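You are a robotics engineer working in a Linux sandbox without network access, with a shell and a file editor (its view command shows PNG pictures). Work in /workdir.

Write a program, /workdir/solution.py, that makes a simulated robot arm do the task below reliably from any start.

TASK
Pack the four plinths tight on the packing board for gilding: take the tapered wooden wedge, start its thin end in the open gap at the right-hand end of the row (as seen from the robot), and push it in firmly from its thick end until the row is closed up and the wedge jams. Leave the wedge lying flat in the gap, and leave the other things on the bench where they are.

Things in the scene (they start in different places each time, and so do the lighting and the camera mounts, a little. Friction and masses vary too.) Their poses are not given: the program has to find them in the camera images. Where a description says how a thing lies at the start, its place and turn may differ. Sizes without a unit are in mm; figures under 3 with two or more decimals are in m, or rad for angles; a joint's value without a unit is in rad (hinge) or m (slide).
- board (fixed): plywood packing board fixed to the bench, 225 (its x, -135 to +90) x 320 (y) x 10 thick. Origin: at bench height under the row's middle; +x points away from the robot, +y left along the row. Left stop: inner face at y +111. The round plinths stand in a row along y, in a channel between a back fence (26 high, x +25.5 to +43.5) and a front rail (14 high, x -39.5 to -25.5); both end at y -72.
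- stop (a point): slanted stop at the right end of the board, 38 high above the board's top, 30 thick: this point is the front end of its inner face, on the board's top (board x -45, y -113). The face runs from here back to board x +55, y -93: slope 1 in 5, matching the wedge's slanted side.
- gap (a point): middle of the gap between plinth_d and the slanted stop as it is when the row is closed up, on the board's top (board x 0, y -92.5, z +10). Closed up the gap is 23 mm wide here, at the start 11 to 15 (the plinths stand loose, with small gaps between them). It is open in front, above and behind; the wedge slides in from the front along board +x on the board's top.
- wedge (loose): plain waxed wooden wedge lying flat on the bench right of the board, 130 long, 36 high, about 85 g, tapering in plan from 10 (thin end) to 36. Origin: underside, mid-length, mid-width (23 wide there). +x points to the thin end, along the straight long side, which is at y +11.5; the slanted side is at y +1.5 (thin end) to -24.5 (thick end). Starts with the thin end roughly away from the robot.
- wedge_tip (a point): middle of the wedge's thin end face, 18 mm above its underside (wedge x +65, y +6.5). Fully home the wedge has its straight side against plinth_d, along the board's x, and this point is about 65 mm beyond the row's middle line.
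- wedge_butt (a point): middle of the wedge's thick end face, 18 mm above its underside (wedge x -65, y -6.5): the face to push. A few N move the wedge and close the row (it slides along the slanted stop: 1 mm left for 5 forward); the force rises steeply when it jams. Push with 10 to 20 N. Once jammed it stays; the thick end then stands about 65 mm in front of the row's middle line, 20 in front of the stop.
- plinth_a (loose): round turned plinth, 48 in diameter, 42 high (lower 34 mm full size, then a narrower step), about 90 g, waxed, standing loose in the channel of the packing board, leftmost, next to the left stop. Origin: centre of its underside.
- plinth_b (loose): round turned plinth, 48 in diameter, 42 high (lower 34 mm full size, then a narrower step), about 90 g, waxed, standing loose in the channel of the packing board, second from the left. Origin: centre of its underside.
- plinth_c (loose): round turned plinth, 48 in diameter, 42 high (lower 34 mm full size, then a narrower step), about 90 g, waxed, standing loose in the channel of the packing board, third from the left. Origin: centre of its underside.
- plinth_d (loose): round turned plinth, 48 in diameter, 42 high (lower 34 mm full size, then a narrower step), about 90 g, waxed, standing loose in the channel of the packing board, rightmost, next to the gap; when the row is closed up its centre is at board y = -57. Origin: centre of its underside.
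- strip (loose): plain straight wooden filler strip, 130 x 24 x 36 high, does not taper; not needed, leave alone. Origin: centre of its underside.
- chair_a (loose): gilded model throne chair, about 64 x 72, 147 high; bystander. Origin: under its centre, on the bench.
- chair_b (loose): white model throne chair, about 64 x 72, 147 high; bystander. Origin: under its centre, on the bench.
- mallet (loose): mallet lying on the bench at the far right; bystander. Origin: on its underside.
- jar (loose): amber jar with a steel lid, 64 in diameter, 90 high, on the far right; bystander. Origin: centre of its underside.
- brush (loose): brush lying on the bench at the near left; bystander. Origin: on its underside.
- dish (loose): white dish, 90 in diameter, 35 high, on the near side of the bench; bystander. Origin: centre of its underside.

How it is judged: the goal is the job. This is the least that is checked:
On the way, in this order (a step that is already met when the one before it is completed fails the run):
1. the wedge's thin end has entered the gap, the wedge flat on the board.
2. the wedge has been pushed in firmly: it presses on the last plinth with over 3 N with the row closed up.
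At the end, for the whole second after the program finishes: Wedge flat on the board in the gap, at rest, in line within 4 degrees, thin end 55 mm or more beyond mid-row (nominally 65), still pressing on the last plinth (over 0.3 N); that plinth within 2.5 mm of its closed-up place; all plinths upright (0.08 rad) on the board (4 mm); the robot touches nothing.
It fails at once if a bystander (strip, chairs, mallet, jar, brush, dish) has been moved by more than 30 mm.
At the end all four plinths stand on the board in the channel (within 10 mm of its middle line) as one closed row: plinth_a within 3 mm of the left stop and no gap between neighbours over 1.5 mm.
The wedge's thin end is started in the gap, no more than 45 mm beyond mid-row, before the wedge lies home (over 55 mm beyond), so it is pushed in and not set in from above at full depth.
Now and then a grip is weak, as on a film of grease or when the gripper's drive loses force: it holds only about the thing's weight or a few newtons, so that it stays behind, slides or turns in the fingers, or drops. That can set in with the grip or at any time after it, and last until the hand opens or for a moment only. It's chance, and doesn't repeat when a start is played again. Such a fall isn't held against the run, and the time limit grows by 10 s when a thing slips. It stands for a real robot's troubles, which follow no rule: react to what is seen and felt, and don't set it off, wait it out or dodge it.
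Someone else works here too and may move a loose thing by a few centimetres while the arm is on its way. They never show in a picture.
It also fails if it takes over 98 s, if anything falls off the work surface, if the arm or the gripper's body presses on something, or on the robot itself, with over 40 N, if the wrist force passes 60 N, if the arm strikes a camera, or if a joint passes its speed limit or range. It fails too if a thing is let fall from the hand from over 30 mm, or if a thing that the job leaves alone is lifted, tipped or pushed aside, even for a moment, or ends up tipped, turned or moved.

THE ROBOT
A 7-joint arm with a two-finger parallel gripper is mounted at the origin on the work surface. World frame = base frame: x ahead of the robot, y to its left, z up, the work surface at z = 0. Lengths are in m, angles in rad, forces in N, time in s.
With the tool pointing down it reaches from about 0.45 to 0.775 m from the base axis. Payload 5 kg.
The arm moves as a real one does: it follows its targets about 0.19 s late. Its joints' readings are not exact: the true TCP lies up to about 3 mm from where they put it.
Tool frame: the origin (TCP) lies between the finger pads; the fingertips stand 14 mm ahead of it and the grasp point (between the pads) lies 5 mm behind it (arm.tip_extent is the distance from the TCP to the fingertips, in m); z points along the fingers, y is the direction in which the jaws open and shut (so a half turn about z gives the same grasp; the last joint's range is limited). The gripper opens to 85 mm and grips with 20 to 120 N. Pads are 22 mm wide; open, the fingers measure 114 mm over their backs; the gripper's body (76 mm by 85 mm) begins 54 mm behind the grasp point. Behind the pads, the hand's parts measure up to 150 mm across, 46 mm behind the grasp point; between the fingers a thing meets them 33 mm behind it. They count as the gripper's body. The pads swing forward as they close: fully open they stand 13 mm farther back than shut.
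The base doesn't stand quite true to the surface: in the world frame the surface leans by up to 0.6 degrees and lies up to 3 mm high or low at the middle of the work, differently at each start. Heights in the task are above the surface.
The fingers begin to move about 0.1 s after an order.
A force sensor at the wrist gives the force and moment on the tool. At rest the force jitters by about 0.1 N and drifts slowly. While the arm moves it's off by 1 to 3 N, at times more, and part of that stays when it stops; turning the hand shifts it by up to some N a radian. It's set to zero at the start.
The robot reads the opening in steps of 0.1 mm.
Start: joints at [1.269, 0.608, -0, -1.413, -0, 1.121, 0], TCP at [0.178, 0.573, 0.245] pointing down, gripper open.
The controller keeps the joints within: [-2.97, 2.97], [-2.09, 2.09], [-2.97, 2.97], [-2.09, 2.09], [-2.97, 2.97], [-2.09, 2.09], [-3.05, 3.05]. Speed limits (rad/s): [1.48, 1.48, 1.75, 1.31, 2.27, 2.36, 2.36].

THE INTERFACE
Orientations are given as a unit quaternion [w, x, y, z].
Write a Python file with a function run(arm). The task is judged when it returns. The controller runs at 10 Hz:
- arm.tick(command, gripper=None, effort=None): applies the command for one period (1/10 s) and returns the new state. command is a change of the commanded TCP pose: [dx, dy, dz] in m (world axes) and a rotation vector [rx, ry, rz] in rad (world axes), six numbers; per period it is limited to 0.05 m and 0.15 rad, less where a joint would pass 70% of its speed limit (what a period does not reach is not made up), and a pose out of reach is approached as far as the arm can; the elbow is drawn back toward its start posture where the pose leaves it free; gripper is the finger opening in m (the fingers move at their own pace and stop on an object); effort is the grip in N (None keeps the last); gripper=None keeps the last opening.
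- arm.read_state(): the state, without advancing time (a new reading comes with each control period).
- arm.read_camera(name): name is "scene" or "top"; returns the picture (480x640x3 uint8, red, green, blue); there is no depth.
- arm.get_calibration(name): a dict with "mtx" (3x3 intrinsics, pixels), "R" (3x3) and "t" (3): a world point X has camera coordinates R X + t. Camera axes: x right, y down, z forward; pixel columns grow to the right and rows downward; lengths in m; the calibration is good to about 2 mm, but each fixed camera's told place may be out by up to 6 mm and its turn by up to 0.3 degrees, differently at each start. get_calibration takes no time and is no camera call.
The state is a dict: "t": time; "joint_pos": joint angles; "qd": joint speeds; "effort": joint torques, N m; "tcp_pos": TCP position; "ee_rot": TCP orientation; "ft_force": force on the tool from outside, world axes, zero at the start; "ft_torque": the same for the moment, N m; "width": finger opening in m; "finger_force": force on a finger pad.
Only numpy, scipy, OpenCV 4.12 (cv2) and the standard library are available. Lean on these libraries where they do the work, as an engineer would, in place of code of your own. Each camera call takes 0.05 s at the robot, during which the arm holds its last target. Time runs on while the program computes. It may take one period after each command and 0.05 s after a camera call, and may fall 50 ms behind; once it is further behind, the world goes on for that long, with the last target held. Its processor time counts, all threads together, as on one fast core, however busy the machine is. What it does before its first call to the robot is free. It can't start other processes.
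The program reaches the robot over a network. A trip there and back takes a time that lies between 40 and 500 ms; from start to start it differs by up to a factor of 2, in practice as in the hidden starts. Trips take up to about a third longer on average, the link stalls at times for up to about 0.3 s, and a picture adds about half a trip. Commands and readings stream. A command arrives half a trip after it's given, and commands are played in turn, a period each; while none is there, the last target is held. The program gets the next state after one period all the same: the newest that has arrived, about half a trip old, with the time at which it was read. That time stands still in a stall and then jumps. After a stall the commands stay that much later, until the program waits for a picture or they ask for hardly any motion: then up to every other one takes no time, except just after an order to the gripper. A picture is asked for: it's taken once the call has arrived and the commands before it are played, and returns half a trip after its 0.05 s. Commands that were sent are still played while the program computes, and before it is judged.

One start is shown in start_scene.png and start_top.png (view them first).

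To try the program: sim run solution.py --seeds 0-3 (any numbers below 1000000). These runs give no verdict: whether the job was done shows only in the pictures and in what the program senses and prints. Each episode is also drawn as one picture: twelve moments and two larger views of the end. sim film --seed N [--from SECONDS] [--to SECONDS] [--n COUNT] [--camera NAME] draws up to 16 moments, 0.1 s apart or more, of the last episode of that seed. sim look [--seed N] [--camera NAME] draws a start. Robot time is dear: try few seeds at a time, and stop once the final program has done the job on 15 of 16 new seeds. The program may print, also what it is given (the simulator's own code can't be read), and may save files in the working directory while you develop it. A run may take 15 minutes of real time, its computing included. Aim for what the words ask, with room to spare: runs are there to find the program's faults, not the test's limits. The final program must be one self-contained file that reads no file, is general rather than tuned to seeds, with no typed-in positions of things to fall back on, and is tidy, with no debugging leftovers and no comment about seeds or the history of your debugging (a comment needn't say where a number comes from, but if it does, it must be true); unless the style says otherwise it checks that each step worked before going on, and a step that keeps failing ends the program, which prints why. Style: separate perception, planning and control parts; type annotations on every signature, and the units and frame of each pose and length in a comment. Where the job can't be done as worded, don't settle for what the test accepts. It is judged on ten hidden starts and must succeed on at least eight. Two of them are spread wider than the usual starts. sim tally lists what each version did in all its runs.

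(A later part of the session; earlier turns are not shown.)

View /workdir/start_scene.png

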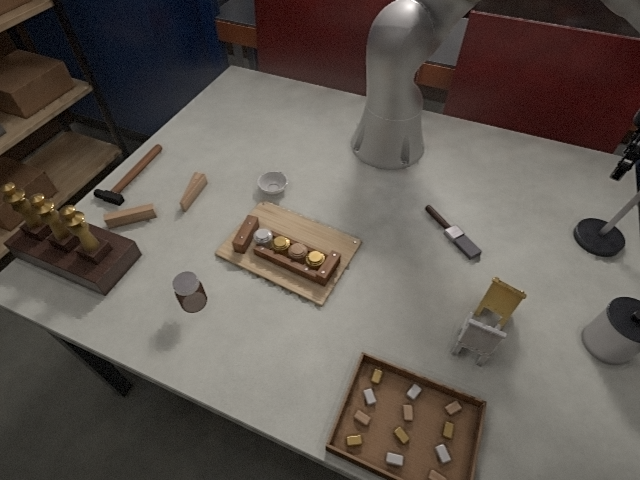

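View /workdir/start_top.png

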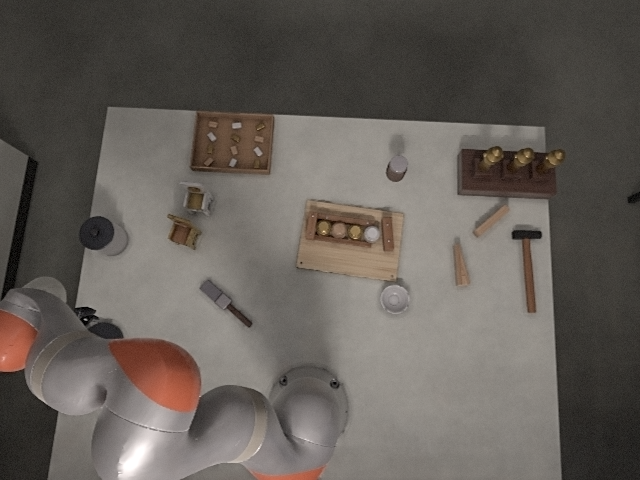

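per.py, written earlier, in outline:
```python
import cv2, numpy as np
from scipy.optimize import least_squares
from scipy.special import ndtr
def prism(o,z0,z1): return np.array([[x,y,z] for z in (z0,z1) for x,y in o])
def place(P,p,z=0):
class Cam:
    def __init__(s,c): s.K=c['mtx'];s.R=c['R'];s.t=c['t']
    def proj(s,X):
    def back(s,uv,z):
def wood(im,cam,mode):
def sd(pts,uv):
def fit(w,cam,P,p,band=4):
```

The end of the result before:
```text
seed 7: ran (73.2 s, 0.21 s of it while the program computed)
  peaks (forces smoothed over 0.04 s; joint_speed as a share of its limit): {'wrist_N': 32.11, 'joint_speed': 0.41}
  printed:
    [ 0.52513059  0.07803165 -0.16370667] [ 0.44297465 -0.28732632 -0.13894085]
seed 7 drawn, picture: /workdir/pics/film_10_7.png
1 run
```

View /workdir/pics/film_10_7.png

```bash
cd /workdir; cat > t2.py <<'E'
import pickle,cv2,numpy as np,sys
from per import *
cal,L,I=pickle.load(open('log/e0.pkl','rb'))
np.set_printoptions(precision=1,suppress=True,linewidth=200)
for n in cal:
    T=[]
    c=Cam(cal[n]).proj(np.array([.46,-.12,.03])).astype(int)
    for tag,im,s in I:
        t=cv2.resize(im[n][c[1]-65:c[1]+65,c[0]-85:c[0]+85,::-1],None,fx=3,fy=3,interpolation=cv2.INTER_CUBIC); cv2.putText(t,tag,(5,20),0,.7,(0,255,0),2); T.append(t)
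    T=T[:12]
    cv2.imwrite(f'z_{n}.png',np.vstack([np.hstack(T[i:i+3]) for i in range(0,12,3)]))
for i,s in enumerate(L):
    if s['tag'] in('grip','lower','side','slide','push','release') and (s['tag'] in('grip','push','lower') or i%2==0) or i%6==0: print(s['tag'],round(s['t'],2),s['cmd']*1e3,(s['tcp_pos']-s['cmd'])*1e3,s['ft_force'],round(s['width']*1e3,1),round(s['finger_force'],1),round(abs(s['qd']).max(),3))
E
python3 t2.py
```

View /workdir/z_scene.png

View /workdir/z_top.png

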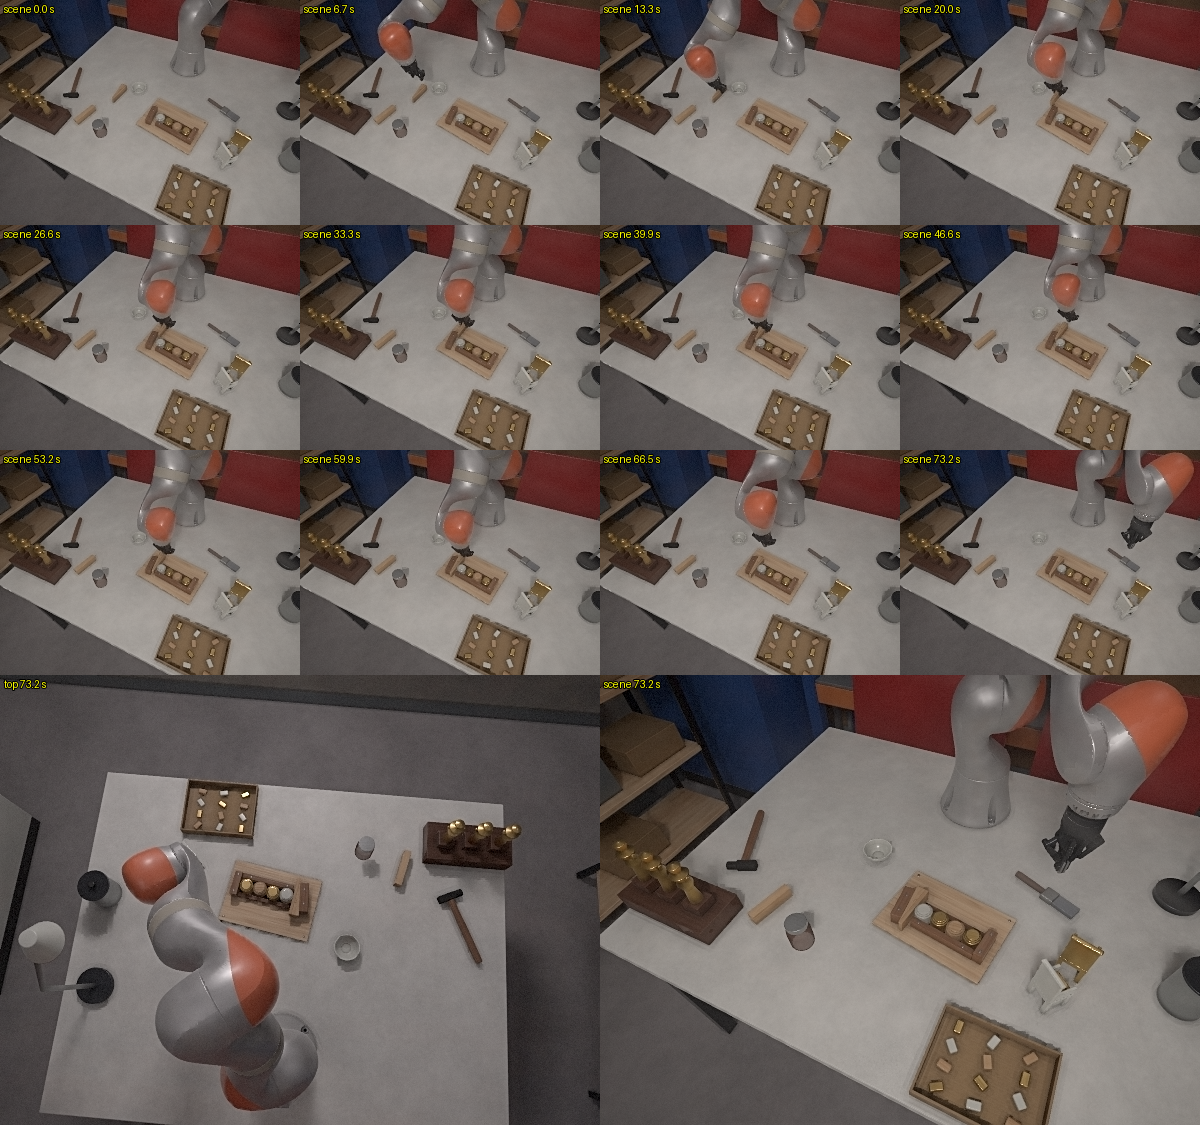

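```text
go 1.14 [178.3 572.9 245.3] [-0.  0.  0.] [ 0. -0. -0.] 85.4 0.0 0.004
go 1.73 [233.4 547.4 245.3] [-54.6  25.3   0. ] [-0.5 -0.2  0.4] 52.1 0.0 0.017
go 2.33 [367.8 450.5 245.2] [-135.7   97.6    0. ] [-0.7  1.1 -0.5] 52.0 0.0 0.29
go 2.94 [497.9 262.6 245.2] [-131.4  189.1    0. ] [-0.4 -0.6  0.1] 52.0 0.0 0.514
go 3.55 [542.7  28.8 245.1] [-44.7 233.8   0. ] [ 1.   0.8 -0.6] 52.0 0.0 0.601
go 4.12 [ 501.1 -164.3  245. ] [ 41.8 203.4   0. ] [-0.2 -4.3 -1. ] 52.0 0.0 0.561
go 4.74 [ 443.2 -267.8  245. ] [ 59.4 106.9   0. ] [ 0.4 -2.8 -0.5] 52.0 0.0 0.418
go 5.35 [ 428.9 -286.6  238.2] [15.3 20.4  6.9] [-0.  -3.9 -1.3] 52.0 0.0 0.212
go 5.94 [ 428.9 -286.6  157.7] [ 0.2  0.1 79.1] [-0.5 -2.9 -0.4] 52.0 0.0 0.132
go 6.53 [ 428.9 -286.6   88.7] [ 0.2 -0.2 71.8] [-0.4 -2.7 -0.3] 52.0 0.0 0.3
go 7.14 [ 428.9 -286.6   87. ] [-0.   0.   4.1] [-0.2 -2.8 -0.9] 52.0 0.0 0.063
down 8.86 [ 428.9 -286.6   81.3] [ 0.  -0.   5.7] [-0.  -2.7 -0.4] 52.0 0.0 0.003
down 9.42 [ 428.9 -286.6   47.7] [ 0.  -0.  30.9] [-0.3 -2.6 -0.5] 52.0 0.0 0.069
down 10.07 [ 428.9 -286.6   27. ] [ 0.   0.  15.4] [-0.  -2.8 -1. ] 52.0 0.0 0.097
down 10.65 [ 428.9 -286.6   27. ] [-0.   0.   0.2] [-0.1 -2.5 -0.4] 52.0 0.0 0.015
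grip 12.07 [ 428.9 -286.6   27. ] [0. 0. 0.] [ 0.  -2.6 -0.5] 52.0 0.0 0.002
grip 12.17 [ 428.9 -286.6   27. ] [0. 0. 0.] [ 0.1 -2.7 -0.4] 52.0 0.0 0.002
grip 12.27 [ 428.9 -286.6   27. ] [ 0. -0.  0.] [ 0.1 -2.6 -0.6] 52.0 0.0 0.002
grip 12.35 [ 428.9 -286.6   27. ] [0. 0. 0.] [ 0.1 -2.8 -0.5] 52.0 0.0 0.004
grip 12.42 [ 428.9 -286.6   27. ] [-0.  0.  0.] [ 0.1 -2.7 -0.6] 44.9 0.0 0.005
grip 12.57 [ 428.9 -286.6   27. ] [ 0.  -0.   0.2] [-0.3 -2.1  5. ] 26.6 29.0 0.011
grip 12.66 [ 428.9 -286.6   27. ] [ 0.  -0.   0.2] [-0.1 -2.2  5.3] 26.6 29.0 0.01
grip 12.76 [ 428.9 -286.6   27. ] [ 0.  -0.   0.2] [-0.1 -2.2  5.3] 26.6 29.0 0.008
grip 12.86 [ 428.9 -286.6   27. ] [ 0.  -0.   0.2] [ 0.  -2.3  5.3] 26.6 29.0 0.007
grip 12.93 [ 428.9 -286.6   27. ] [ 0.  -0.   0.2] [-0.1 -2.2  5.2] 26.6 29.0 0.009
grip 13.07 [ 428.9 -286.6   27. ] [ 0.  -0.   0.1] [-0.  -2.2  5.1] 26.6 29.0 0.009
grip 13.16 [ 428.9 -286.6   27. ] [ 0.  -0.   0.2] [ 0.1 -2.2  5.2] 26.6 29.0 0.01
grip 13.28 [ 428.9 -286.6   27. ] [ 0.  -0.   0.2] [-0.1 -2.2  5.2] 26.6 29.0 0.009
grip 13.36 [ 428.9 -286.6   27. ] [ 0.  -0.   0.2] [-0.1 -2.1  5.2] 26.6 29.0 0.008
grip 13.47 [ 428.9 -286.6   27. ] [ 0.  -0.   0.2] [-0.1 -2.1  5.2] 26.6 29.0 0.008
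lift 13.57 [ 428.9 -286.6   27.5] [ 0.  -0.  -0.3] [ 0.  -2.2  5.2] 26.6 29.0 0.006
lift 14.18 [ 428.9 -286.6   42.9] [ -0.    0.  -13.8] [-0.1 -2.8 -1.5] 26.6 29.4 0.032
lift 14.77 [ 428.9 -286.6   47. ] [ 0.   0.  -2.8] [-0.  -2.7 -1.5] 26.6 29.4 0.033
lift 16.38 [ 428.9 -286.6   48. ] [-0.  0. -1.] [ 0.1 -2.6 -1.6] 26.6 29.4 0.003
lift 16.96 [ 428.9 -286.6   78.8] [ -0.    0.1 -28.3] [-0.  -2.7 -1.8] 26.6 29.4 0.054
carry 17.57 [ 428.1 -279.7   87. ] [ 0.9 -6.9 -5.6] [ 0.1 -2.6 -1.3] 26.6 29.4 0.066
carry 18.18 [ 422.1 -228.7   87. ] [  5.5 -46.3  -0. ] [ 0.1 -3.  -1.8] 26.6 29.4 0.113
carry 18.77 [ 412.3 -146.1   87. ] [  8.8 -72.8  -0. ] [ 0.2 -3.  -1.6] 26.6 29.4 0.21
carry 19.38 [402.6 -63.6  87. ] [  8.7 -70.3  -0. ] [ 0.  -3.4 -2.1] 26.6 29.4 0.244
carry 19.96 [396.6 -12.6  87. ] [  5.5 -44.8  -0. ] [-0.6 -2.5 -1.4] 26.6 29.4 0.2
carry 20.57 [395.8  -5.7  78.8] [ 0.6 -4.8  8.2] [-0.1 -3.  -1.5] 26.6 29.4 0.063
carry 21.18 [395.8  -5.7  48. ] [ 0.  -0.  26.3] [ 0.3 -2.6 -1.3] 26.6 29.4 0.111
carry 21.78 [395.8  -5.7  47. ] [-0.  0.  1.] [ 0.1 -2.9 -1.8] 26.6 29.4 0.021
lower 23.2 [395.8  -5.7  46.6] [-0.   0.   0.4] [ 0.  -2.7 -1.4] 26.6 29.4 0.002
lower 23.3 [395.8  -5.7  46.2] [0.  0.  0.8] [ 0.  -2.7 -1.5] 26.6 29.4 0.002
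lower 23.34 [395.8  -5.7  45.8] [-0.   0.   1.2] [ 0.1 -2.6 -1.4] 26.6 29.4 0.003
lower 23.5 [395.8  -5.7  45.4] [-0.  -0.   1.6] [-0.  -2.8 -1.5] 26.6 29.4 0.002
lower 23.59 [395.8  -5.7  45. ] [0.  0.  1.8] [ 0.1 -2.7 -1.4] 26.6 29.4 0.005
lower 23.68 [395.8  -5.7  44.6] [-0.  0.  2.] [ 0.1 -2.7 -1.3] 26.6 29.4 0.01
lower 23.75 [395.8  -5.7  44.2] [0.  0.  2.1] [ 0.1 -2.7 -1.4] 26.6 29.4 0.007
lower 23.88 [395.8  -5.7  43.8] [-0.  0.  2.] [ 0.  -2.6 -1.5] 26.6 29.4 0.009
lower 23.94 [395.8  -5.7  43.4] [-0.   0.   2.2] [ 0.1 -2.7 -1.6] 26.6 29.4 0.013
lower 24.1 [395.8  -5.7  43. ] [-0.  0.  2.] [-0.  -2.9 -1.6] 26.6 29.4 0.011
lower 24.18 [395.8  -5.7  42.6] [-0.  0.  2.] [ 0.  -2.8 -1.4] 26.6 29.4 0.007
lower 24.3 [395.8  -5.7  42.2] [-0.  0.  2.] [ 0.  -2.7 -1.2] 26.6 29.4 0.01
lower 24.4 [395.8  -5.7  41.8] [-0.  0.  2.] [-0.1 -2.7 -1.5] 26.6 29.4 0.008
lower 24.48 [395.8  -5.7  41.4] [-0.   0.   2.1] [-0.1 -2.8 -1.5] 26.6 29.4 0.009
lower 24.57 [395.8  -5.7  41. ] [-0.  -0.   2.1] [-0.2 -2.9 -1.4] 26.6 29.4 0.009
lower 24.69 [395.8  -5.7  40.6] [-0.  0.  2.] [-0.1 -2.8 -1.3] 26.6 29.4 0.009
lower 24.8 [395.8  -5.7  40.2] [-0.  0.  2.] [-0.1 -2.8 -1.4] 26.6 29.4 0.006
lower 24.89 [395.8  -5.7  39.8] [-0.   0.   2.1] [-0.1 -2.8 -1.5] 26.6 29.4 0.01
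lower 24.98 [395.8  -5.7  39.4] [-0.  -0.   2.1] [-0.1 -2.8 -1.5] 26.6 29.4 0.009
lower 25.1 [395.8  -5.7  39. ] [-0.   0.   2.1] [-0.  -2.8 -1.3] 26.6 29.4 0.01
lower 25.2 [395.8  -5.7  38.6] [-0.   0.   2.1] [ 0.1 -2.7 -1.3] 26.6 29.4 0.01
lower 25.29 [395.8  -5.7  38.2] [-0.   0.   2.1] [-0.  -2.7 -1.2] 26.6 29.4 0.008
lower 25.39 [395.8  -5.7  37.8] [-0.   0.   2.1] [ 0.  -2.9 -1.2] 26.6 29.4 0.008
lower 25.5 [395.8  -5.7  37.4] [-0.   0.   2.1] [-0.1 -3.3  4.3] 26.6 29.9 0.006
lower 25.57 [395.8  -5.7  37.4] [-0. -0.  2.] [-0.4 -3.2 16.2] 26.6 30.7 0.007
lower 25.69 [395.8  -5.7  37.4] [-0.  -0.   1.8] [-0.6 -3.4 33. ] 26.6 32.0 0.005
lower 25.79 [395.8  -5.7  37.4] [ 0.2 -0.   1.4] [ 3.6 -3.  19. ] 26.6 30.0 0.02
lower 25.89 [395.8  -5.7  37.4] [ 0.4 -0.   0.8] [ 4.3 -4.7 18.8] 26.6 29.0 0.006
lower 25.99 [395.8  -5.7  37.4] [ 0.5 -0.   0.6] [ 4.  -4.3 12.9] 26.5 29.0 0.009
lower 26.09 [395.8  -5.7  37.4] [ 0.5 -0.1  0.5] [ 4.1 -3.9 21.8] 26.5 29.6 0.003
lower 26.19 [395.8  -5.7  37.4] [ 0.5 -0.1  0.5] [ 3.7 -3.9 23.5] 26.5 29.7 0.002
lower 26.29 [395.8  -5.7  37.4] [ 0.5 -0.1  0.4] [ 3.1 -2.4 15.7] 26.5 28.7 0.035
lower 26.4 [395.8  -5.7  37.4] [ 0.5 -0.   0.3] [ 4.1 -3.8 17.9] 26.5 29.4 0.002
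lower 26.46 [395.8  -5.7  37.4] [ 0.5 -0.1  0.3] [ 4.2 -3.8 17.9] 26.5 29.4 0.002
lower 26.59 [395.8  -5.7  37.7] [ 0.4 -0.   0. ] [ 4.1 -3.8 18. ] 26.5 29.4 0.002
lower 26.68 [396.   -5.7  38.6] [ 0.3 -0.  -0.8] [ 4.1 -3.7 17.9] 26.5 29.4 0.005
lower 26.79 [396.2  -5.7  39.4] [ 0.1  0.  -1.6] [ 4.1 -3.9 18. ] 26.5 29.4 0.003
lower 26.86 [396.3  -5.8  39.7] [ 0.  0. -2.] [ 4.1 -3.7 18.1] 26.5 29.4 0.002
lower 27.0 [396.3  -5.8  39.7] [ 0.  -0.  -1.9] [ 3.8 -3.8 12.2] 26.5 29.0 0.002
lower 27.1 [396.3  -5.8  39.7] [-0.2  0.  -1.7] [ 0.  -2.9 -0.4] 26.4 29.3 0.015
lower 27.2 [396.3  -5.8  39.7] [-0.2  0.  -1.2] [ 0.1 -2.9 -0.7] 26.4 29.3 0.013
lower 27.28 [396.3  -5.8  39.7] [-0.1  0.  -0.7] [ 0.1 -2.7 -1.1] 26.4 29.3 0.013
lower 27.39 [396.3  -5.8  39.7] [-0.   0.  -0.3] [ 0.  -2.8 -1.3] 26.4 29.4 0.008
lower 27.49 [396.3  -5.8  39.7] [-0.   0.  -0.1] [-0.  -2.7 -1.4] 26.4 29.4 0.005
lower 27.59 [396.3  -5.8  39.7] [-0.  0. -0.] [-0.  -2.7 -1.5] 26.4 29.4 0.004
lower 27.69 [396.3  -5.8  39.7] [-0.  0. -0.] [-0.  -2.8 -1.4] 26.4 29.4 0.004
lower 27.8 [396.3  -5.8  39.7] [-0.  0. -0.] [ 0.  -2.8 -1.5] 26.4 29.4 0.002
lower 27.86 [396.3  -5.8  39.7] [-0.  0. -0.] [-0.  -2.8 -1.5] 26.4 29.4 0.003
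side 27.99 [396.2  -6.1  39.7] [ 0.1  0.4 -0. ] [-0.1 -2.8 -1.6] 26.4 29.4 0.002
side 28.18 [396.1  -6.9  39.7] [ 0.2  1.2 -0. ] [-0.2 -2.8 -1.4] 26.4 29.4 0.003
side 28.38 [395.9  -7.7  39.7] [ 0.3  1.9 -0. ] [-0.1 -2.7 -1.6] 26.4 29.4 0.004
side 28.59 [395.8  -8.5  39.7] [ 0.3  2.1 -0. ] [-0.1 -2.5 -1.6] 26.4 29.4 0.006
side 28.79 [395.7  -9.3  39.7] [ 0.3  2.1 -0. ] [-0.  -2.6 -1.6] 26.4 29.4 0.01
side 28.99 [395.5 -10.1  39.7] [0.3 2.1 0. ] [-0.2 -2.8 -1.5] 26.4 29.4 0.01
side 29.19 [395.4 -10.9  39.7] [ 0.3  2.1 -0. ] [-0.  -2.5 -1.4] 26.4 29.4 0.006
side 29.38 [395.3 -11.7  39.7] [0.4 2.1 0. ] [ 0.1 -2.7 -1.5] 26.4 29.4 0.007
side 29.57 [395.1 -12.5  39.7] [ 0.3  2.2 -0. ] [-0.  -2.7 -1.5] 26.4 29.4 0.007
side 29.78 [395.  -13.3  39.7] [ 0.3  2.1 -0. ] [-0.1 -2.7 -1.5] 26.4 29.4 0.007
side 29.99 [394.9 -14.   39.7] [ 0.4  2.2 -0. ] [ 0.3 -0.1 -1.6] 26.4 29.6 0.006
side 30.18 [394.8 -14.4  39.7] [ 0.3  2.  -0. ] [ 0.6  2.1 -1.6] 26.4 29.9 0.008
side 30.37 [394.8 -14.4  39.7] [0.2 1.2 0. ] [ 0.7  1.2 -1.6] 26.4 29.8 0.009
side 30.6 [394.8 -14.4  39.7] [0.1 0.5 0. ] [ 0.4  0.5 -1.2] 26.4 29.7 0.005
side 30.8 [394.8 -14.4  39.7] [0.1 0.3 0. ] [ 0.7  1.7 -1.3] 26.4 30.0 0.002
side 31.0 [394.8 -14.4  39.7] [0.1 0.3 0. ] [ 0.7  1.7 -1.4] 26.4 30.0 0.003
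side 32.23 [394.9 -14.1  39.7] [ 0.  -0.1  0. ] [ 0.8  1.9 -1.4] 26.4 30.0 0.003
side 32.4 [395.2 -12.5  39.7] [-0.3 -1.6  0. ] [ 0.7  1.9 -1.4] 26.4 30.0 0.002
side 32.62 [395.2 -12.2  39.7] [-0.3 -1.8  0. ] [ 0.5  1.2 -1.3] 26.4 29.9 0.005
side 32.81 [395.2 -12.2  39.7] [-0.2 -1.   0. ] [-0.  -1.4 -1.4] 26.4 29.4 0.013
side 33.02 [395.2 -12.2  39.7] [-0.  -0.2  0. ] [-0.1 -2.7 -1.2] 26.4 29.3 0.005
side 33.21 [395.2 -12.2  39.7] [ 0. -0.  0.] [-0.2 -2.7 -1.2] 26.4 29.3 0.003
slide 33.42 [396.7 -12.2  39.7] [-1.5 -0.1 -0. ] [ 0.  -2.7 -1.3] 26.4 29.3 0.002
slide 33.61 [399.7 -12.1  39.7] [-4.5 -0.1  0. ] [-0.  -2.8 -1.3] 26.4 29.3 0.002
slide 33.81 [402.7 -12.   39.7] [-7.2 -0.2  0. ] [-0.4 -2.8 -1. ] 26.4 29.3 0.023
slide 33.98 [405.7 -11.9  39.7] [-8.3 -0.3 -0. ] [-0.5 -2.6 -1.4] 26.4 29.3 0.043
slide 34.2 [408.7 -11.8  39.7] [-8.1 -0.3  0. ] [-0.3 -2.9 -1.1] 26.4 29.3 0.044
slide 34.42 [411.7 -11.7  39.7] [-7.9 -0.3 -0. ] [-0.  -2.6 -1.4] 26.4 29.3 0.044
slide 34.61 [414.7 -11.6  39.7] [-8.  -0.3  0. ] [-0.3 -2.7 -1.1] 26.4 29.3 0.046
slide 34.83 [417.7 -11.4  39.7] [-7.8 -0.3 -0. ] [-0.5 -3.  -1.5] 26.4 29.3 0.044
slide 35.02 [420.7 -11.3  39.7] [-7.8 -0.2 -0. ] [-0.3 -2.5 -1.3] 26.4 29.3 0.044
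slide 35.23 [423.7 -11.2  39.7] [-7.8 -0.3 -0. ] [-0.2 -3.1 -1.5] 26.4 29.3 0.049
slide 35.42 [426.7 -11.1  39.7] [-7.9 -0.3 -0. ] [-0.1 -3.  -1. ] 26.4 29.3 0.046
slide 35.59 [429.7 -11.   39.7] [-8.2 -0.3 -0. ] [-0.2 -2.7 -1.3] 26.4 29.3 0.046
slide 35.82 [432.7 -10.9  39.7] [-7.9 -0.3  0. ] [-0.4 -2.6 -1.5] 26.4 29.3 0.048
slide 36.01 [432.7 -10.9  39.7] [-5.  -0.2 -0. ] [-0.5 -2.6 -1.6] 26.4 29.4 0.047
slide 36.22 [432.7 -10.9  39.7] [-1.9 -0.  -0. ] [-0.8 -2.4 -1. ] 26.4 29.4 0.042
slide 36.42 [432.7 -10.9  39.7] [-0.3  0.   0. ] [-0.5 -2.  -1.2] 26.4 29.4 0.009
slide 36.58 [432.7 -10.9  39.7] [-0.1  0.1 -0. ] [-0.6 -2.1 -1.2] 26.4 29.4 0.002
release 37.9 [432.7 -10.9  39. ] [-0.1  0.   0.7] [-0.6 -2.1 -1.2] 26.4 29.4 0.002
release 38.1 [432.7 -10.9  38.7] [-0.   0.1  1. ] [-0.5 -2.1 -0.9] 26.4 29.4 0.003
release 38.29 [432.7 -10.9  38.7] [-0.   0.   0.6] [-0.4 -2.1 -0.6] 26.4 29.4 0.005
release 38.5 [432.7 -10.9  38.7] [-0.   0.   0.1] [-0.3 -2.8 -0.6] 39.6 0.0 0.003
release 38.66 [432.7 -10.9  38.7] [-0.  0.  0.] [-0.1 -2.7 -0.6] 50.0 0.0 0.002
release 38.9 [432.7 -10.9  38.7] [-0.  0.  0.] [-0.2 -2.8 -0.5] 50.0 0.0 0.002
release 39.09 [432.7 -10.9  38.7] [-0.  0.  0.] [-0.2 -2.8 -0.5] 50.0 0.0 0.004
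release 39.29 [432.7 -10.9  40. ] [ 0.   0.  -1.2] [-0.2 -2.8 -0.5] 50.0 0.0 0.002
release 39.48 [432.7 -10.9  49. ] [ -0.    0.  -10.3] [-0.  -2.8 -0.6] 50.0 0.0 0.002
release 39.68 [432.7 -10.9  63.7] [ -0.    0.  -24.7] [-0.1 -3.  -0.8] 50.0 0.0 0.016
release 39.9 [432.7 -10.9  78.4] [ -0.    0.  -34.1] [-0.2 -2.9 -1.1] 50.0 0.0 0.087
release 40.09 [432.7 -10.9  87.5] [  0.  -0. -32.] [-0.1 -2.8 -0.3] 50.0 0.0 0.138
release 40.27 [432.7 -10.9  88.7] [  0.1   0.  -19.9] [-0.4 -2.8 -0. ] 50.0 0.0 0.143
release 40.48 [432.7 -10.9  88.7] [ 0.1  0.  -7. ] [ 0.  -3.1 -0.4] 50.0 0.0 0.096
release 40.69 [432.7 -10.9  88.7] [ 0.1  0.  -1.1] [-0.2 -2.9 -0.5] 50.0 0.0 0.022
release 41.92 [432.7 -10.9  88.7] [-0.  0.  0.] [-0.1 -2.8 -0.7] 50.0 0.0 0.002
release 42.09 [429.  -10.6  88.7] [ 3.6 -0.4  0. ] [-0.1 -2.8 -0.7] 50.0 0.0 0.002
release 42.31 [418.7  -9.5  88.7] [13.9 -1.4  0. ] [ 0.1 -2.9 -0.9] 34.2 0.0 0.012
release 42.52 [403.4  -7.9  88.7] [26.4 -2.8 -0. ] [ 0.3 -3.  -0.6] 2.9 0.0 0.088
release 42.71 [385.9  -6.   88.7] [36.  -3.8  0. ] [ 0.5 -2.4 -0.5] 0.0 0.0 0.175
release 42.89 [369.2  -4.3  88.7] [41.3 -4.3  0. ] [-0.2 -3.  -0.5] 0.0 0.0 0.215
release 43.06 [356.1  -2.9  88.7] [42.4 -4.4  0. ] [ 0.2 -2.7 -0. ] 0.0 0.0 0.21
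release 43.31 [349.   -2.1  88.7] [29.9 -3.1 -0. ] [ 0.1 -3.  -0.4] 0.0 0.0 0.24
release 43.36 [348.   -2.   87.9] [26.8 -2.8  0.9] [-0.2 -2.6 -0.7] 0.0 0.0 0.234
release 43.68 [348.   -2.   81.4] [ 6.3 -0.7  7.3] [-0.3 -2.3 -1.3] 0.0 0.0 0.124
release 43.92 [348.   -2.   70.2] [ 1.3 -0.1 18.5] [ 0.  -2.9 -0.6] 0.0 0.0 0.031
release 44.12 [348.   -2.   57.3] [ 0.2 -0.  30. ] [-0.2 -2.9 -0.3] 0.0 0.0 0.046
release 44.31 [348.   -2.   46.1] [ 0.1  0.  35.3] [-0.2 -3.  -0.3] 0.0 0.0 0.102
release 44.48 [348.   -2.   39.6] [ 0.1  0.  32.8] [-0.1 -3.   0.3] 0.0 0.0 0.138
release 44.72 [348.   -2.   38.7] [ 0.1  0.  19.2] [-0.1 -2.7 -1.2] 0.0 0.0 0.145
release 44.9 [348.   -2.   38.7] [0.  0.  9.2] [-0.3 -2.5 -0.6] 0.0 0.0 0.112
release 45.09 [348.   -2.   38.7] [-0.   0.   2.5] [-0.2 -2.6 -0.9] 0.0 0.0 0.054
release 45.28 [348.   -2.   38.7] [-0.   0.   0.4] [-0.1 -2.9 -0.6] 0.0 0.0 0.007
push 46.55 [349.5  -2.   38.7] [-1.5 -0.   0. ] [-0.  -2.9 -0.7] 0.0 0.0 0.002
push 46.64 [351.   -1.9  38.7] [-3.  -0.1  0. ] [-0.1 -2.9 -0.6] 0.0 0.0 0.003
push 46.73 [352.5  -1.9  38.7] [-4.5 -0.2  0. ] [ 0.1 -2.8 -0.6] 0.0 0.0 0.003
push 46.85 [354.   -1.8  38.7] [-5.9 -0.2  0. ] [-0.3 -2.6 -0.4] 0.0 0.0 0.01
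push 46.97 [355.5  -1.8  38.7] [-6.5 -0.2  0. ] [-0.2 -3.  -0.9] 0.0 0.0 0.028
push 47.06 [357.   -1.7  38.7] [-7.  -0.2  0. ] [-0.4 -2.7 -0.4] 0.0 0.0 0.037
push 47.16 [358.5  -1.7  38.7] [-7.2 -0.2  0. ] [-0.5 -2.8 -0.6] 0.0 0.0 0.04
push 47.27 [360.   -1.6  38.7] [-7.1 -0.2  0. ] [-0.1 -2.7 -0.4] 0.0 0.0 0.041
push 47.33 [361.5  -1.6  38.7] [-7.6 -0.2  0. ] [ 0.  -2.7  0. ] 0.0 0.0 0.044
push 47.47 [363.   -1.5  38.7] [-7.1 -0.2  0. ] [-0.  -2.9 -0.6] 0.0 0.0 0.042
push 47.57 [364.5  -1.5  38.7] [-7.1 -0.2  0. ] [ 0.  -2.8 -0.8] 0.0 0.0 0.043
push 47.66 [366.   -1.4  38.7] [-7.3 -0.2  0. ] [ 0.3 -2.6 -0.6] 0.0 0.0 0.045
push 47.77 [367.5  -1.4  38.7] [-7.1 -0.2  0. ] [-0.1 -2.8 -0.7] 0.0 0.0 0.044
push 47.84 [369.   -1.3  38.7] [-7.5 -0.2  0. ] [-0.3 -2.7 -0.7] 0.0 0.0 0.045
push 47.92 [370.5  -1.3  38.7] [-7.7 -0.3  0. ] [-0.4 -2.8 -0.4] 0.0 0.0 0.041
push 48.07 [372.   -1.2  38.7] [-7.2 -0.2  0. ] [-0.  -2.7 -0.8] 0.0 0.0 0.042
push 48.17 [373.5  -1.2  38.7] [-7.2 -0.2  0. ] [-0.3 -2.5 -0.5] 0.0 0.0 0.043
push 48.25 [375.   -1.1  38.7] [-7.6 -0.2  0. ] [-0.2 -2.6 -0.8] 0.0 0.0 0.038
push 48.31 [376.5  -1.1  38.7] [-8.4 -0.3  0. ] [-0.7 -2.8 -0.6] 0.0 0.2 0.035
push 48.45 [378.   -1.   38.7] [-8.  -0.3  0. ] [-0.6 -2.7 -0.8] 0.0 0.1 0.042
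push 48.55 [379.5  -1.   38.7] [-8.  -0.3  0. ] [-0.5 -2.9 -0.4] 0.0 0.2 0.042
push 48.64 [381.   -0.9  38.7] [-8.2 -0.3  0. ] [-0.5 -2.7 -0.7] 0.0 0.2 0.044
push 48.77 [382.5  -0.9  38.7] [-7.8 -0.3  0. ] [-0.4 -2.8 -0.6] 0.0 0.2 0.04
push 48.83 [384.   -0.8  38.7] [-8.3 -0.3  0. ] [-0.4 -2.7 -0.3] 0.0 0.2 0.044
push 48.95 [385.5  -0.8  38.7] [-8.  -0.3  0. ] [-0.5 -2.9 -0.6] 0.0 0.2 0.044
push 49.03 [387.   -0.7  38.7] [-8.3 -0.3  0. ] [-0.4 -2.9 -0.5] 0.0 0.2 0.044
push 49.16 [388.5  -0.7  38.7] [-7.9 -0.3  0. ] [-0.7 -3.  -0.7] 0.0 0.2 0.044
push 49.26 [390.   -0.6  38.7] [-7.9 -0.3  0. ] [-0.6 -2.8 -0.9] 0.0 0.2 0.044
push 49.33 [391.5  -0.6  38.7] [-8.3 -0.3  0. ] [-0.8 -2.6 -0.7] -0.0 0.3 0.044
push 49.47 [393.   -0.5  38.7] [-7.8 -0.2  0. ] [-0.9 -2.7 -0.2] -0.0 0.3 0.043
push 49.55 [394.5  -0.5  38.7] [-8.1 -0.2  0. ] [-1.2 -2.6 -0.6] -0.0 0.4 0.044
push 49.63 [396.   -0.4  38.7] [-8.3 -0.3  0. ] [-0.9 -2.3 -0.6] -0.0 0.4 0.044
push 49.77 [397.5  -0.4  38.7] [-7.8 -0.2  0. ] [-0.7 -2.4 -0.4] -0.0 0.4 0.045
push 49.86 [399.   -0.3  38.7] [-8.  -0.2  0. ] [-0.4 -2.6 -0.6] -0.0 0.4 0.044
push 49.96 [400.5  -0.3  38.7] [-8.  -0.2  0. ] [-1.  -2.5 -0.5] -0.0 0.4 0.043
push 50.03 [402.   -0.2  38.7] [-8.3 -0.3  0. ] [-0.8 -2.6 -0.5] -0.0 0.4 0.046
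push 50.16 [403.5  -0.2  38.7] [-8.  -0.2  0. ] [-1.  -2.6 -0.1] -0.0 0.4 0.044
push 50.23 [405.   -0.1  38.7] [-8.4 -0.2  0. ] [-1.7 -1.9 -0.4] -0.0 0.7 0.044
push 50.36 [406.5  -0.1  38.7] [-8.  -0.2  0. ] [-1.5 -1.8 -0.4] -0.0 0.7 0.047
push 50.42 [408.   -0.   38.7] [-8.6 -0.2  0. ] [-1.6 -1.8  0.2] -0.0 0.7 0.047
push 50.56 [409.5   0.   38.7] [-8.  -0.2  0. ] [-1.5 -1.6  0. ] -0.0 0.8 0.047
push 50.62 [409.5   0.   38.7] [-7.  -0.2  0. ] [-1.5 -1.7 -0.2] -0.0 0.8 0.044
push 50.76 [409.5   0.   38.7] [-5.  -0.1  0. ] [-1.6 -1.8 -0.4] -0.0 0.8 0.046
push 50.87 [409.5   0.   38.7] [-3.4 -0.   0. ] [-1.8 -1.8  0. ] -0.0 0.8 0.045
push 50.97 [409.5   0.   38.7] [-1.9  0.   0. ] [-1.6 -1.8 -0.4] -0.0 0.9 0.043
push 51.06 [409.5   0.   38.7] [-1.   0.1  0. ] [-1.9 -1.4 -0.2] -0.0 1.1 0.021
push 51.16 [409.5   0.   38.7] [-0.5  0.1  0. ] [-2.  -1.4  0.1] -0.0 1.1 0.01
push 51.23 [409.5   0.   38.7] [-0.3  0.1  0. ] [-2.1 -1.3 -0. ] -0.0 1.1 0.005
push 51.36 [409.5   0.   38.7] [-0.2  0.1  0. ] [-2.  -1.3  0.1] -0.0 1.1 0.003
push 51.46 [409.8   0.1  38.7] [-0.5  0.1  0. ] [-2.1 -1.3 -0. ] -0.0 1.1 0.002
push 51.57 [410.1   0.1  38.7] [-0.8  0.1  0. ] [-2.2 -1.3  0. ] -0.0 1.1 0.002
push 51.66 [410.4   0.1  38.7] [-1.1  0.1  0. ] [-2.1 -1.3 -0.1] -0.0 1.1 0.002
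push 51.72 [410.7   0.1  38.7] [-1.4  0.1  0. ] [-2.2 -1.2  0.2] -0.0 1.1 0.003
push 51.84 [411.    0.1  38.7] [-1.6  0.1  0. ] [-2.1 -1.2  0.1] -0.0 1.1 0.003
push 51.96 [411.3   0.1  38.7] [-1.7  0.   0. ] [-2.1 -1.3  0.2] -0.0 1.1 0.007
push 52.07 [411.6   0.1  38.7] [-1.7  0.   0. ] [-2.1 -1.2  0. ] -0.0 1.1 0.008
push 52.17 [411.9   0.1  38.7] [-1.7  0.1  0. ] [-2.2 -1.2 -0.1] -0.0 1.1 0.009
push 52.26 [412.2   0.1  38.7] [-1.8  0.   0. ] [-2.1 -1.4 -0.1] -0.0 1.1 0.008
push 52.37 [412.5   0.1  38.7] [-1.7  0.   0. ] [-2.2 -1.4  0. ] -0.0 1.1 0.01
push 52.45 [412.8   0.2  38.7] [-1.8  0.1  0. ] [-2.2 -1.3  0. ] -0.0 1.1 0.01
push 52.57 [413.1   0.2  38.7] [-1.7  0.1  0. ] [-2.2 -1.2  0.2] -0.0 1.1 0.01
push 52.66 [413.4   0.2  38.7] [-1.8  0.1  0. ] [-2.3 -1.3  0.1] -0.0 1.2 0.01
push 52.76 [413.7   0.2  38.7] [-1.8  0.1  0. ] [-2.1 -1.1 -0. ] -0.0 1.2 0.01
push 52.87 [414.    0.2  38.7] [-1.7  0.   0. ] [-1.9 -1.  -0. ] -0.0 1.2 0.009
push 52.97 [414.3   0.2  38.7] [-1.8  0.1  0. ] [-2.2 -1.1  0. ] -0.0 1.2 0.008
push 53.05 [414.6   0.2  38.7] [-1.8  0.1  0. ] [-2.1 -1.  -0.2] -0.0 1.2 0.008
push 53.15 [414.9   0.2  38.7] [-1.8  0.1  0. ] [-2.2 -1.  -0.1] -0.0 1.2 0.01
push 53.26 [415.2   0.2  38.7] [-1.8  0.1  0. ] [-2.2 -0.9  0.1] -0.0 1.2 0.007
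push 53.35 [415.5   0.2  38.7] [-1.8  0.1  0. ] [-2.2 -1.1 -0. ] -0.0 1.2 0.009
push 53.41 [415.8   0.3  38.7] [-1.9  0.1  0. ] [-2.1 -1.   0.1] -0.0 1.2 0.009
push 53.56 [416.1   0.3  38.7] [-1.8  0.1  0. ] [-2.2 -1.1  0.2] -0.0 1.1 0.01
push 53.67 [416.4   0.3  38.7] [-1.8  0.1  0. ] [-2.3 -1.   0.2] -0.0 1.2 0.006
push 53.72 [416.7   0.3  38.7] [-1.9  0.1  0. ] [-2.1 -1.2  0.2] -0.0 1.1 0.009
push 53.87 [417.    0.3  38.7] [-1.7  0.1  0. ] [-2.1 -1.   0.2] -0.0 1.1 0.009
push 53.96 [417.3   0.3  38.7] [-1.8  0.   0. ] [-2.  -1.2  0.1] -0.0 1.0 0.009
push 54.07 [417.6   0.3  38.7] [-1.7  0.1  0. ] [-2.3 -1.1  0.2] -0.0 1.1 0.007
push 54.15 [417.9   0.3  38.7] [-1.8  0.1  0. ] [-2.  -1.2 -0. ] -0.0 1.0 0.008
push 54.26 [418.2   0.3  38.7] [-1.8  0.   0. ] [-2.  -1.1 -0.3] -0.0 1.0 0.009
push 54.37 [418.5   0.4  38.7] [-1.7  0.1  0. ] [-2.1 -1.3 -0.2] -0.0 1.0 0.008
push 54.44 [418.8   0.4  38.7] [-1.8  0.   0. ] [-1.9 -1.1 -0.1] -0.0 1.0 0.01
push 54.54 [419.1   0.4  38.7] [-1.8  0.   0. ] [-1.8 -1.4 -0.1] -0.0 0.9 0.01
push 54.65 [419.4   0.4  38.7] [-1.8  0.   0. ] [-2.  -1.4 -0.1] -0.0 1.0 0.01
push 54.77 [419.7   0.4  38.7] [-1.7  0.   0. ] [-1.8 -1.4 -0.2] -0.0 1.0 0.009
push 54.82 [420.    0.4  38.7] [-1.9  0.   0. ] [-1.7 -1.5 -0.4] -0.0 0.9 0.013
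push 54.92 [420.3   0.4  38.7] [-1.8  0.   0. ] [-1.8 -1.4 -0.3] -0.0 0.9 0.007
push 55.07 [420.6   0.4  38.7] [-1.7  0.   0. ] [-1.9 -1.4 -0.2] -0.0 0.9 0.011
push 55.11 [420.9   0.4  38.7] [-1.9  0.   0. ] [-1.7 -1.6 -0.4] -0.0 0.9 0.01
push 55.26 [421.2   0.4  38.7] [-1.7  0.   0. ] [-1.6 -1.5 -0.3] -0.0 0.9 0.01
push 55.37 [421.5   0.5  38.7] [-1.7  0.   0. ] [-1.7 -1.6 -0.2] -0.0 0.9 0.012
push 55.39 [421.8   0.5  38.7] [-1.9  0.   0. ] [-1.7 -1.4  0. ] -0.0 0.9 0.007
push 55.53 [422.1   0.5  38.7] [-1.8  0.   0. ] [-1.5 -1.3 -0.3] -0.0 0.9 0.009
push 55.64 [422.4   0.5  38.7] [-1.8  0.   0. ] [-1.6 -1.4 -0.1] -0.0 0.9 0.01
push 55.77 [422.7   0.5  38.7] [-1.8  0.   0. ] [-1.6 -1.4 -0.1] -0.0 0.9 0.008
push 55.83 [423.    0.5  38.7] [-1.9  0.   0. ] [-1.5 -1.6 -0.2] -0.0 0.9 0.009
push 55.96 [423.3   0.5  38.7] [-1.8  0.   0. ] [-1.6 -1.4 -0.2] -0.0 0.9 0.008
push 56.06 [423.6   0.5  38.7] [-1.8  0.   0. ] [-1.6 -1.6 -0.4] -0.0 0.8 0.009
push 56.16 [423.9   0.5  38.7] [-1.9  0.   0. ] [-1.4 -1.3 -0.2] -0.0 0.8 0.008
push 56.23 [424.2   0.5  38.7] [-1.9  0.   0. ] [-1.5 -1.5 -0.3] -0.0 0.9 0.009
push 56.35 [424.5   0.6  38.7] [-1.9  0.   0. ] [-1.7 -1.5 -0.1] -0.0 0.9 0.008
push 56.46 [424.8   0.6  38.7] [-1.9  0.   0. ] [-1.5 -1.5 -0.2] -0.0 0.8 0.008
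push 56.57 [425.1   0.6  38.7] [-1.8  0.   0. ] [-1.6 -1.4 -0.1] -0.0 0.9 0.009
push 56.67 [425.4   0.6  38.7] [-1.8  0.   0. ] [-1.7 -1.4 -0.4] -0.0 0.9 0.011
push 56.76 [425.7   0.6  38.7] [-1.8  0.   0. ] [-1.8 -1.4 -0. ] -0.0 0.9 0.009
push 56.86 [426.    0.6  38.7] [-1.8  0.   0. ] [-1.7 -1.4 -0.3] -0.0 0.9 0.01
push 56.94 [426.3   0.6  38.7] [-1.9  0.   0. ] [-1.6 -1.4 -0.2] -0.0 0.9 0.009
push 57.04 [426.6   0.6  38.7] [-1.9  0.   0. ] [-1.6 -1.3 -0.2] -0.0 1.0 0.011
push 57.17 [426.9   0.6  38.7] [-1.9  0.   0. ] [-2.1 -1.3  0. ] -0.0 1.1 0.009
push 57.26 [427.2   0.6  38.7] [-1.9  0.   0. ] [-2.  -1.4 -0.1] -0.0 1.1 0.01
push 57.35 [427.5   0.7  38.7] [-1.9  0.   0. ] [-2.1 -1.2 -0.1] -0.0 1.1 0.008
push 57.44 [427.8   0.7  38.7] [-2.  0.  0.] [-2.  -1.1 -0.1] -0.0 1.2 0.007
push 57.52 [428.1   0.7  38.7] [-2.  0.  0.] [-2.2 -1.3 -0.1] -0.0 1.2 0.009
push 57.66 [428.4   0.7  38.7] [-1.9  0.   0. ] [-2.1 -1.  -0.2] -0.0 1.2 0.012
push 57.76 [428.7   0.7  38.7] [-1.9  0.1  0. ] [-2.1 -1.1 -0.1] -0.0 1.2 0.008
push 57.87 [429.    0.7  38.7] [-1.9  0.1  0. ] [-2.1 -1.1 -0.1] -0.0 1.2 0.012
push 57.92 [429.3   0.7  38.7] [-2.  0.  0.] [-2.1 -1.  -0.2] -0.0 1.2 0.009
push 58.02 [429.6   0.7  38.7] [-2.  0.  0.] [-2.2 -1.  -0.1] -0.0 1.2 0.011
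push 58.13 [429.9   0.7  38.7] [-2.   0.1  0. ] [-2.1 -1.2 -0.1] -0.0 1.2 0.01
push 58.26 [430.2   0.7  38.7] [-1.9  0.   0. ] [-2.2 -1.1 -0.2] -0.0 1.2 0.009
push 58.37 [430.5   0.8  38.7] [-1.9  0.   0. ] [-2.1 -1.2 -0.1] -0.0 1.2 0.008
push 58.46 [430.8   0.8  38.7] [-1.9  0.   0. ] [-2.2 -1.2  0. ] -0.0 1.2 0.008
push 58.54 [431.1   0.8  38.7] [-2.  0.  0.] [-2.1 -1.1 -0. ] -0.0 1.2 0.009
push 58.67 [431.4   0.8  38.7] [-1.9  0.1  0. ] [-2.2 -1.3 -0. ] -0.0 1.2 0.007
push 58.73 [431.7   0.8  38.7] [-2.  0.  0.] [-2.1 -1.3  0.1] -0.0 1.2 0.009
push 58.86 [432.    0.8  38.7] [-1.9  0.1  0. ] [-2.1 -1.2 -0. ] -0.0 1.2 0.007
push 58.93 [432.3   0.8  38.7] [-2.  0.  0.] [-2.2 -1.  -0.1] -0.0 1.2 0.008
push 59.05 [432.6   0.8  38.7] [-1.9  0.1  0. ] [-2.2 -0.9  0. ] -0.0 1.2 0.01
push 59.16 [432.9   0.8  38.7] [-1.9  0.1  0. ] [-2.2 -1.3  0. ] -0.0 1.2 0.01
push 59.25 [433.2   0.8  38.7] [-1.9  0.1  0. ] [-2.3 -1.2  0.2] -0.0 1.2 0.009
push 59.33 [433.5   0.9  38.7] [-2.  0.  0.] [-2.3 -1.3  0.1] -0.0 1.2 0.009
push 59.47 [433.8   0.9  38.7] [-1.9  0.1  0. ] [-2.3 -1.2  0.1] -0.0 1.2 0.009
push 59.56 [434.1   0.9  38.7] [-1.9  0.   0. ] [-2.4 -1.2  0.4] -0.0 1.2 0.009
push 59.64 [434.4   0.9  38.7] [-2.  0.  0.] [-2.3 -1.1  0.3] -0.0 1.2 0.009
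push 59.73 [434.7   0.9  38.7] [-2.  0.  0.] [-2.3 -1.1  0.2] -0.0 1.2 0.008
push 59.85 [435.    0.9  38.7] [-2.  0.  0.] [-2.7 -1.1  0.2] -0.0 1.4 0.009
push 59.96 [435.3   0.9  38.7] [-1.9  0.1  0. ] [-2.7 -0.9  0.2] -0.0 1.4 0.009
push 60.04 [435.6   0.9  38.7] [-2.   0.1  0. ] [-2.6 -1.1 -0. ] -0.0 1.4 0.01
push 60.11 [435.9   0.9  38.7] [-2.1  0.1  0. ] [-2.7 -1.   0.2] -0.0 1.4 0.008
push 60.23 [436.2   0.9  38.7] [-2.1  0.1  0. ] [-2.7 -1.1  0.3] -0.0 1.5 0.01
push 60.37 [436.5   1.   38.7] [-1.9  0.1  0. ] [-2.8 -0.9  0.1] -0.0 1.5 0.009
push 60.46 [436.8   1.   38.7] [-2.   0.1  0. ] [-2.7 -0.9  0.2] -0.0 1.5 0.009
push 60.52 [437.1   1.   38.7] [-2.1  0.   0. ] [-2.6 -1.1  0.1] -0.0 1.5 0.011
push 60.52 [437.4   1.   38.7] [-2.4  0.   0. ] [-2.6 -1.1  0.1] -0.0 1.5 0.011
push 60.76 [437.7   1.   38.7] [-2.   0.1  0. ] [-2.8 -0.9  0.2] -0.0 1.5 0.009
push 60.87 [438.    1.   38.7] [-1.9  0.1  0. ] [-2.6 -1.  -0. ] -0.0 1.5 0.01
push 60.95 [438.3   1.   38.7] [-2.   0.1  0. ] [-2.8 -1.   0.1] -0.0 1.6 0.008
push 61.05 [438.6   1.   38.7] [-2.   0.1  0. ] [-3.6 -1.1  0.2] -0.0 1.9 0.008
push 61.11 [438.9   1.   38.7] [-2.2  0.1  0. ] [-4.  -0.9  0.3] -0.0 2.1 0.009
push 61.25 [439.2   1.   38.7] [-2.2  0.1  0. ] [-4.9 -1.1  0.4] -0.0 2.6 0.01
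push 61.36 [439.5   1.1  38.7] [-2.3  0.1  0. ] [-6.  -1.1  0.6] -0.0 3.0 0.01
push 61.44 [439.8   1.1  38.7] [-2.4  0.1 -0. ] [-6.6 -1.1  0.6] -0.0 3.4 0.008
push 61.57 [440.1   1.1  38.7] [-2.4  0.1 -0. ] [-7.1 -1.1  0.8] -0.0 3.7 0.009
push 61.67 [440.4   1.1  38.7] [-2.4  0.1  0. ] [-7.7 -0.9  1. ] -0.0 4.0 0.008
push 61.74 [440.7   1.1  38.7] [-2.6  0.1 -0. ] [-8.4 -1.1  0.9] -0.0 4.2 0.007
push 61.87 [441.    1.1  38.7] [-2.5  0.  -0. ] [-8.9 -1.1  0.9] -0.0 4.6 0.011
push 61.96 [441.3   1.1  38.7] [-2.6  0.1 -0. ] [-9.7 -1.1  1.1] -0.0 5.0 0.009
push 62.03 [441.6   1.1  38.7] [-2.8  0.1 -0. ] [-11.   -1.1   1.3] -0.0 5.6 0.009
push 62.17 [441.6   1.1  38.7] [-2.6  0.1 -0. ] [-13.1  -1.4   1.8] -0.0 6.6 0.009
push 62.24 [441.6   1.1  38.7] [-2.5  0.1 -0. ] [-14.   -1.4   1.9] -0.0 7.1 0.009
push 62.35 [441.6   1.1  38.7] [-2.3  0.1 -0. ] [-15.5  -1.5   2.2] -0.0 7.8 0.009
push 62.47 [441.6   1.1  38.7] [-2.1  0.1 -0. ] [-16.8  -1.5   2.4] -0.0 8.4 0.008
push 62.56 [441.6   1.1  38.7] [-1.9  0.1 -0. ] [-17.7  -1.7   2.8] -0.0 8.9 0.008
push 62.64 [441.6   1.1  38.7] [-1.9  0.1 -0. ] [-18.5  -1.8   3. ] -0.0 9.3 0.004
push 62.77 [441.6   1.1  38.7] [-1.8  0.1 -0. ] [-18.4  -1.7   2.9] -0.0 9.3 0.003
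push 62.84 [441.6   1.1  38.7] [-1.8  0.1 -0. ] [-18.5  -1.7   2.9] -0.0 9.3 0.002
push 62.96 [441.6   1.1  38.7] [-1.8  0.1 -0. ] [-18.6  -1.8   3. ] -0.0 9.4 0.002
push 63.04 [441.6   1.1  38.7] [-1.8  0.1 -0. ] [-18.6  -1.7   3.1] -0.0 9.4 0.002
push 63.14 [441.6   1.1  38.7] [-1.8  0.1 -0. ] [-18.8  -1.7   3. ] -0.0 9.4 0.002
push 63.26 [441.6   1.1  38.7] [-1.8  0.1 -0. ] [-18.6  -1.7   3. ] -0.0 9.4 0.002
back 64.53 [437.9   1.7  38.7] [ 1.9 -0.5 -0. ] [-18.5  -1.8   3. ] -0.0 9.4 0.002
back 65.16 [429.7   3.1  40.4] [ 6.  -1.  -1.7] [ 0.1 -2.9 -0.6] 0.0 0.0 0.065
back 65.75 [429.7   3.1 101.7] [ -0.   -0.  -55.5] [-0.2 -2.8 -1.5] 0.0 0.0 0.122
back 66.34 [429.7   3.1 138.7] [  0.2   0.  -28.7] [ 0.1 -3.4 -1.2] 0.0 0.0 0.225
back 67.97 [429.6   7.7 140.4] [ 0.2 -4.7 -1.6] [-0.1 -2.8 -0.7] 0.0 0.0 0.002
back 68.55 [427.5  72.  163.4] [  1.9 -57.3 -20.5] [-0.2 -2.8 -0.5] 0.0 0.0 0.091
back 69.11 [424.  179.4 201.8] [   3.7 -101.3  -36.3] [ 0.4 -2.6 -0.4] 0.0 0.0 0.255
back 69.76 [420.9 271.6 234.9] [  3.1 -77.8 -27.9] [ 0.4 -1.5 -0.3] 0.0 0.0 0.297
back 70.36 [420. 300. 245.] [  0.9 -21.2  -7.6] [ 0.4 -1.   0.2] 0.0 0.0 0.175
```

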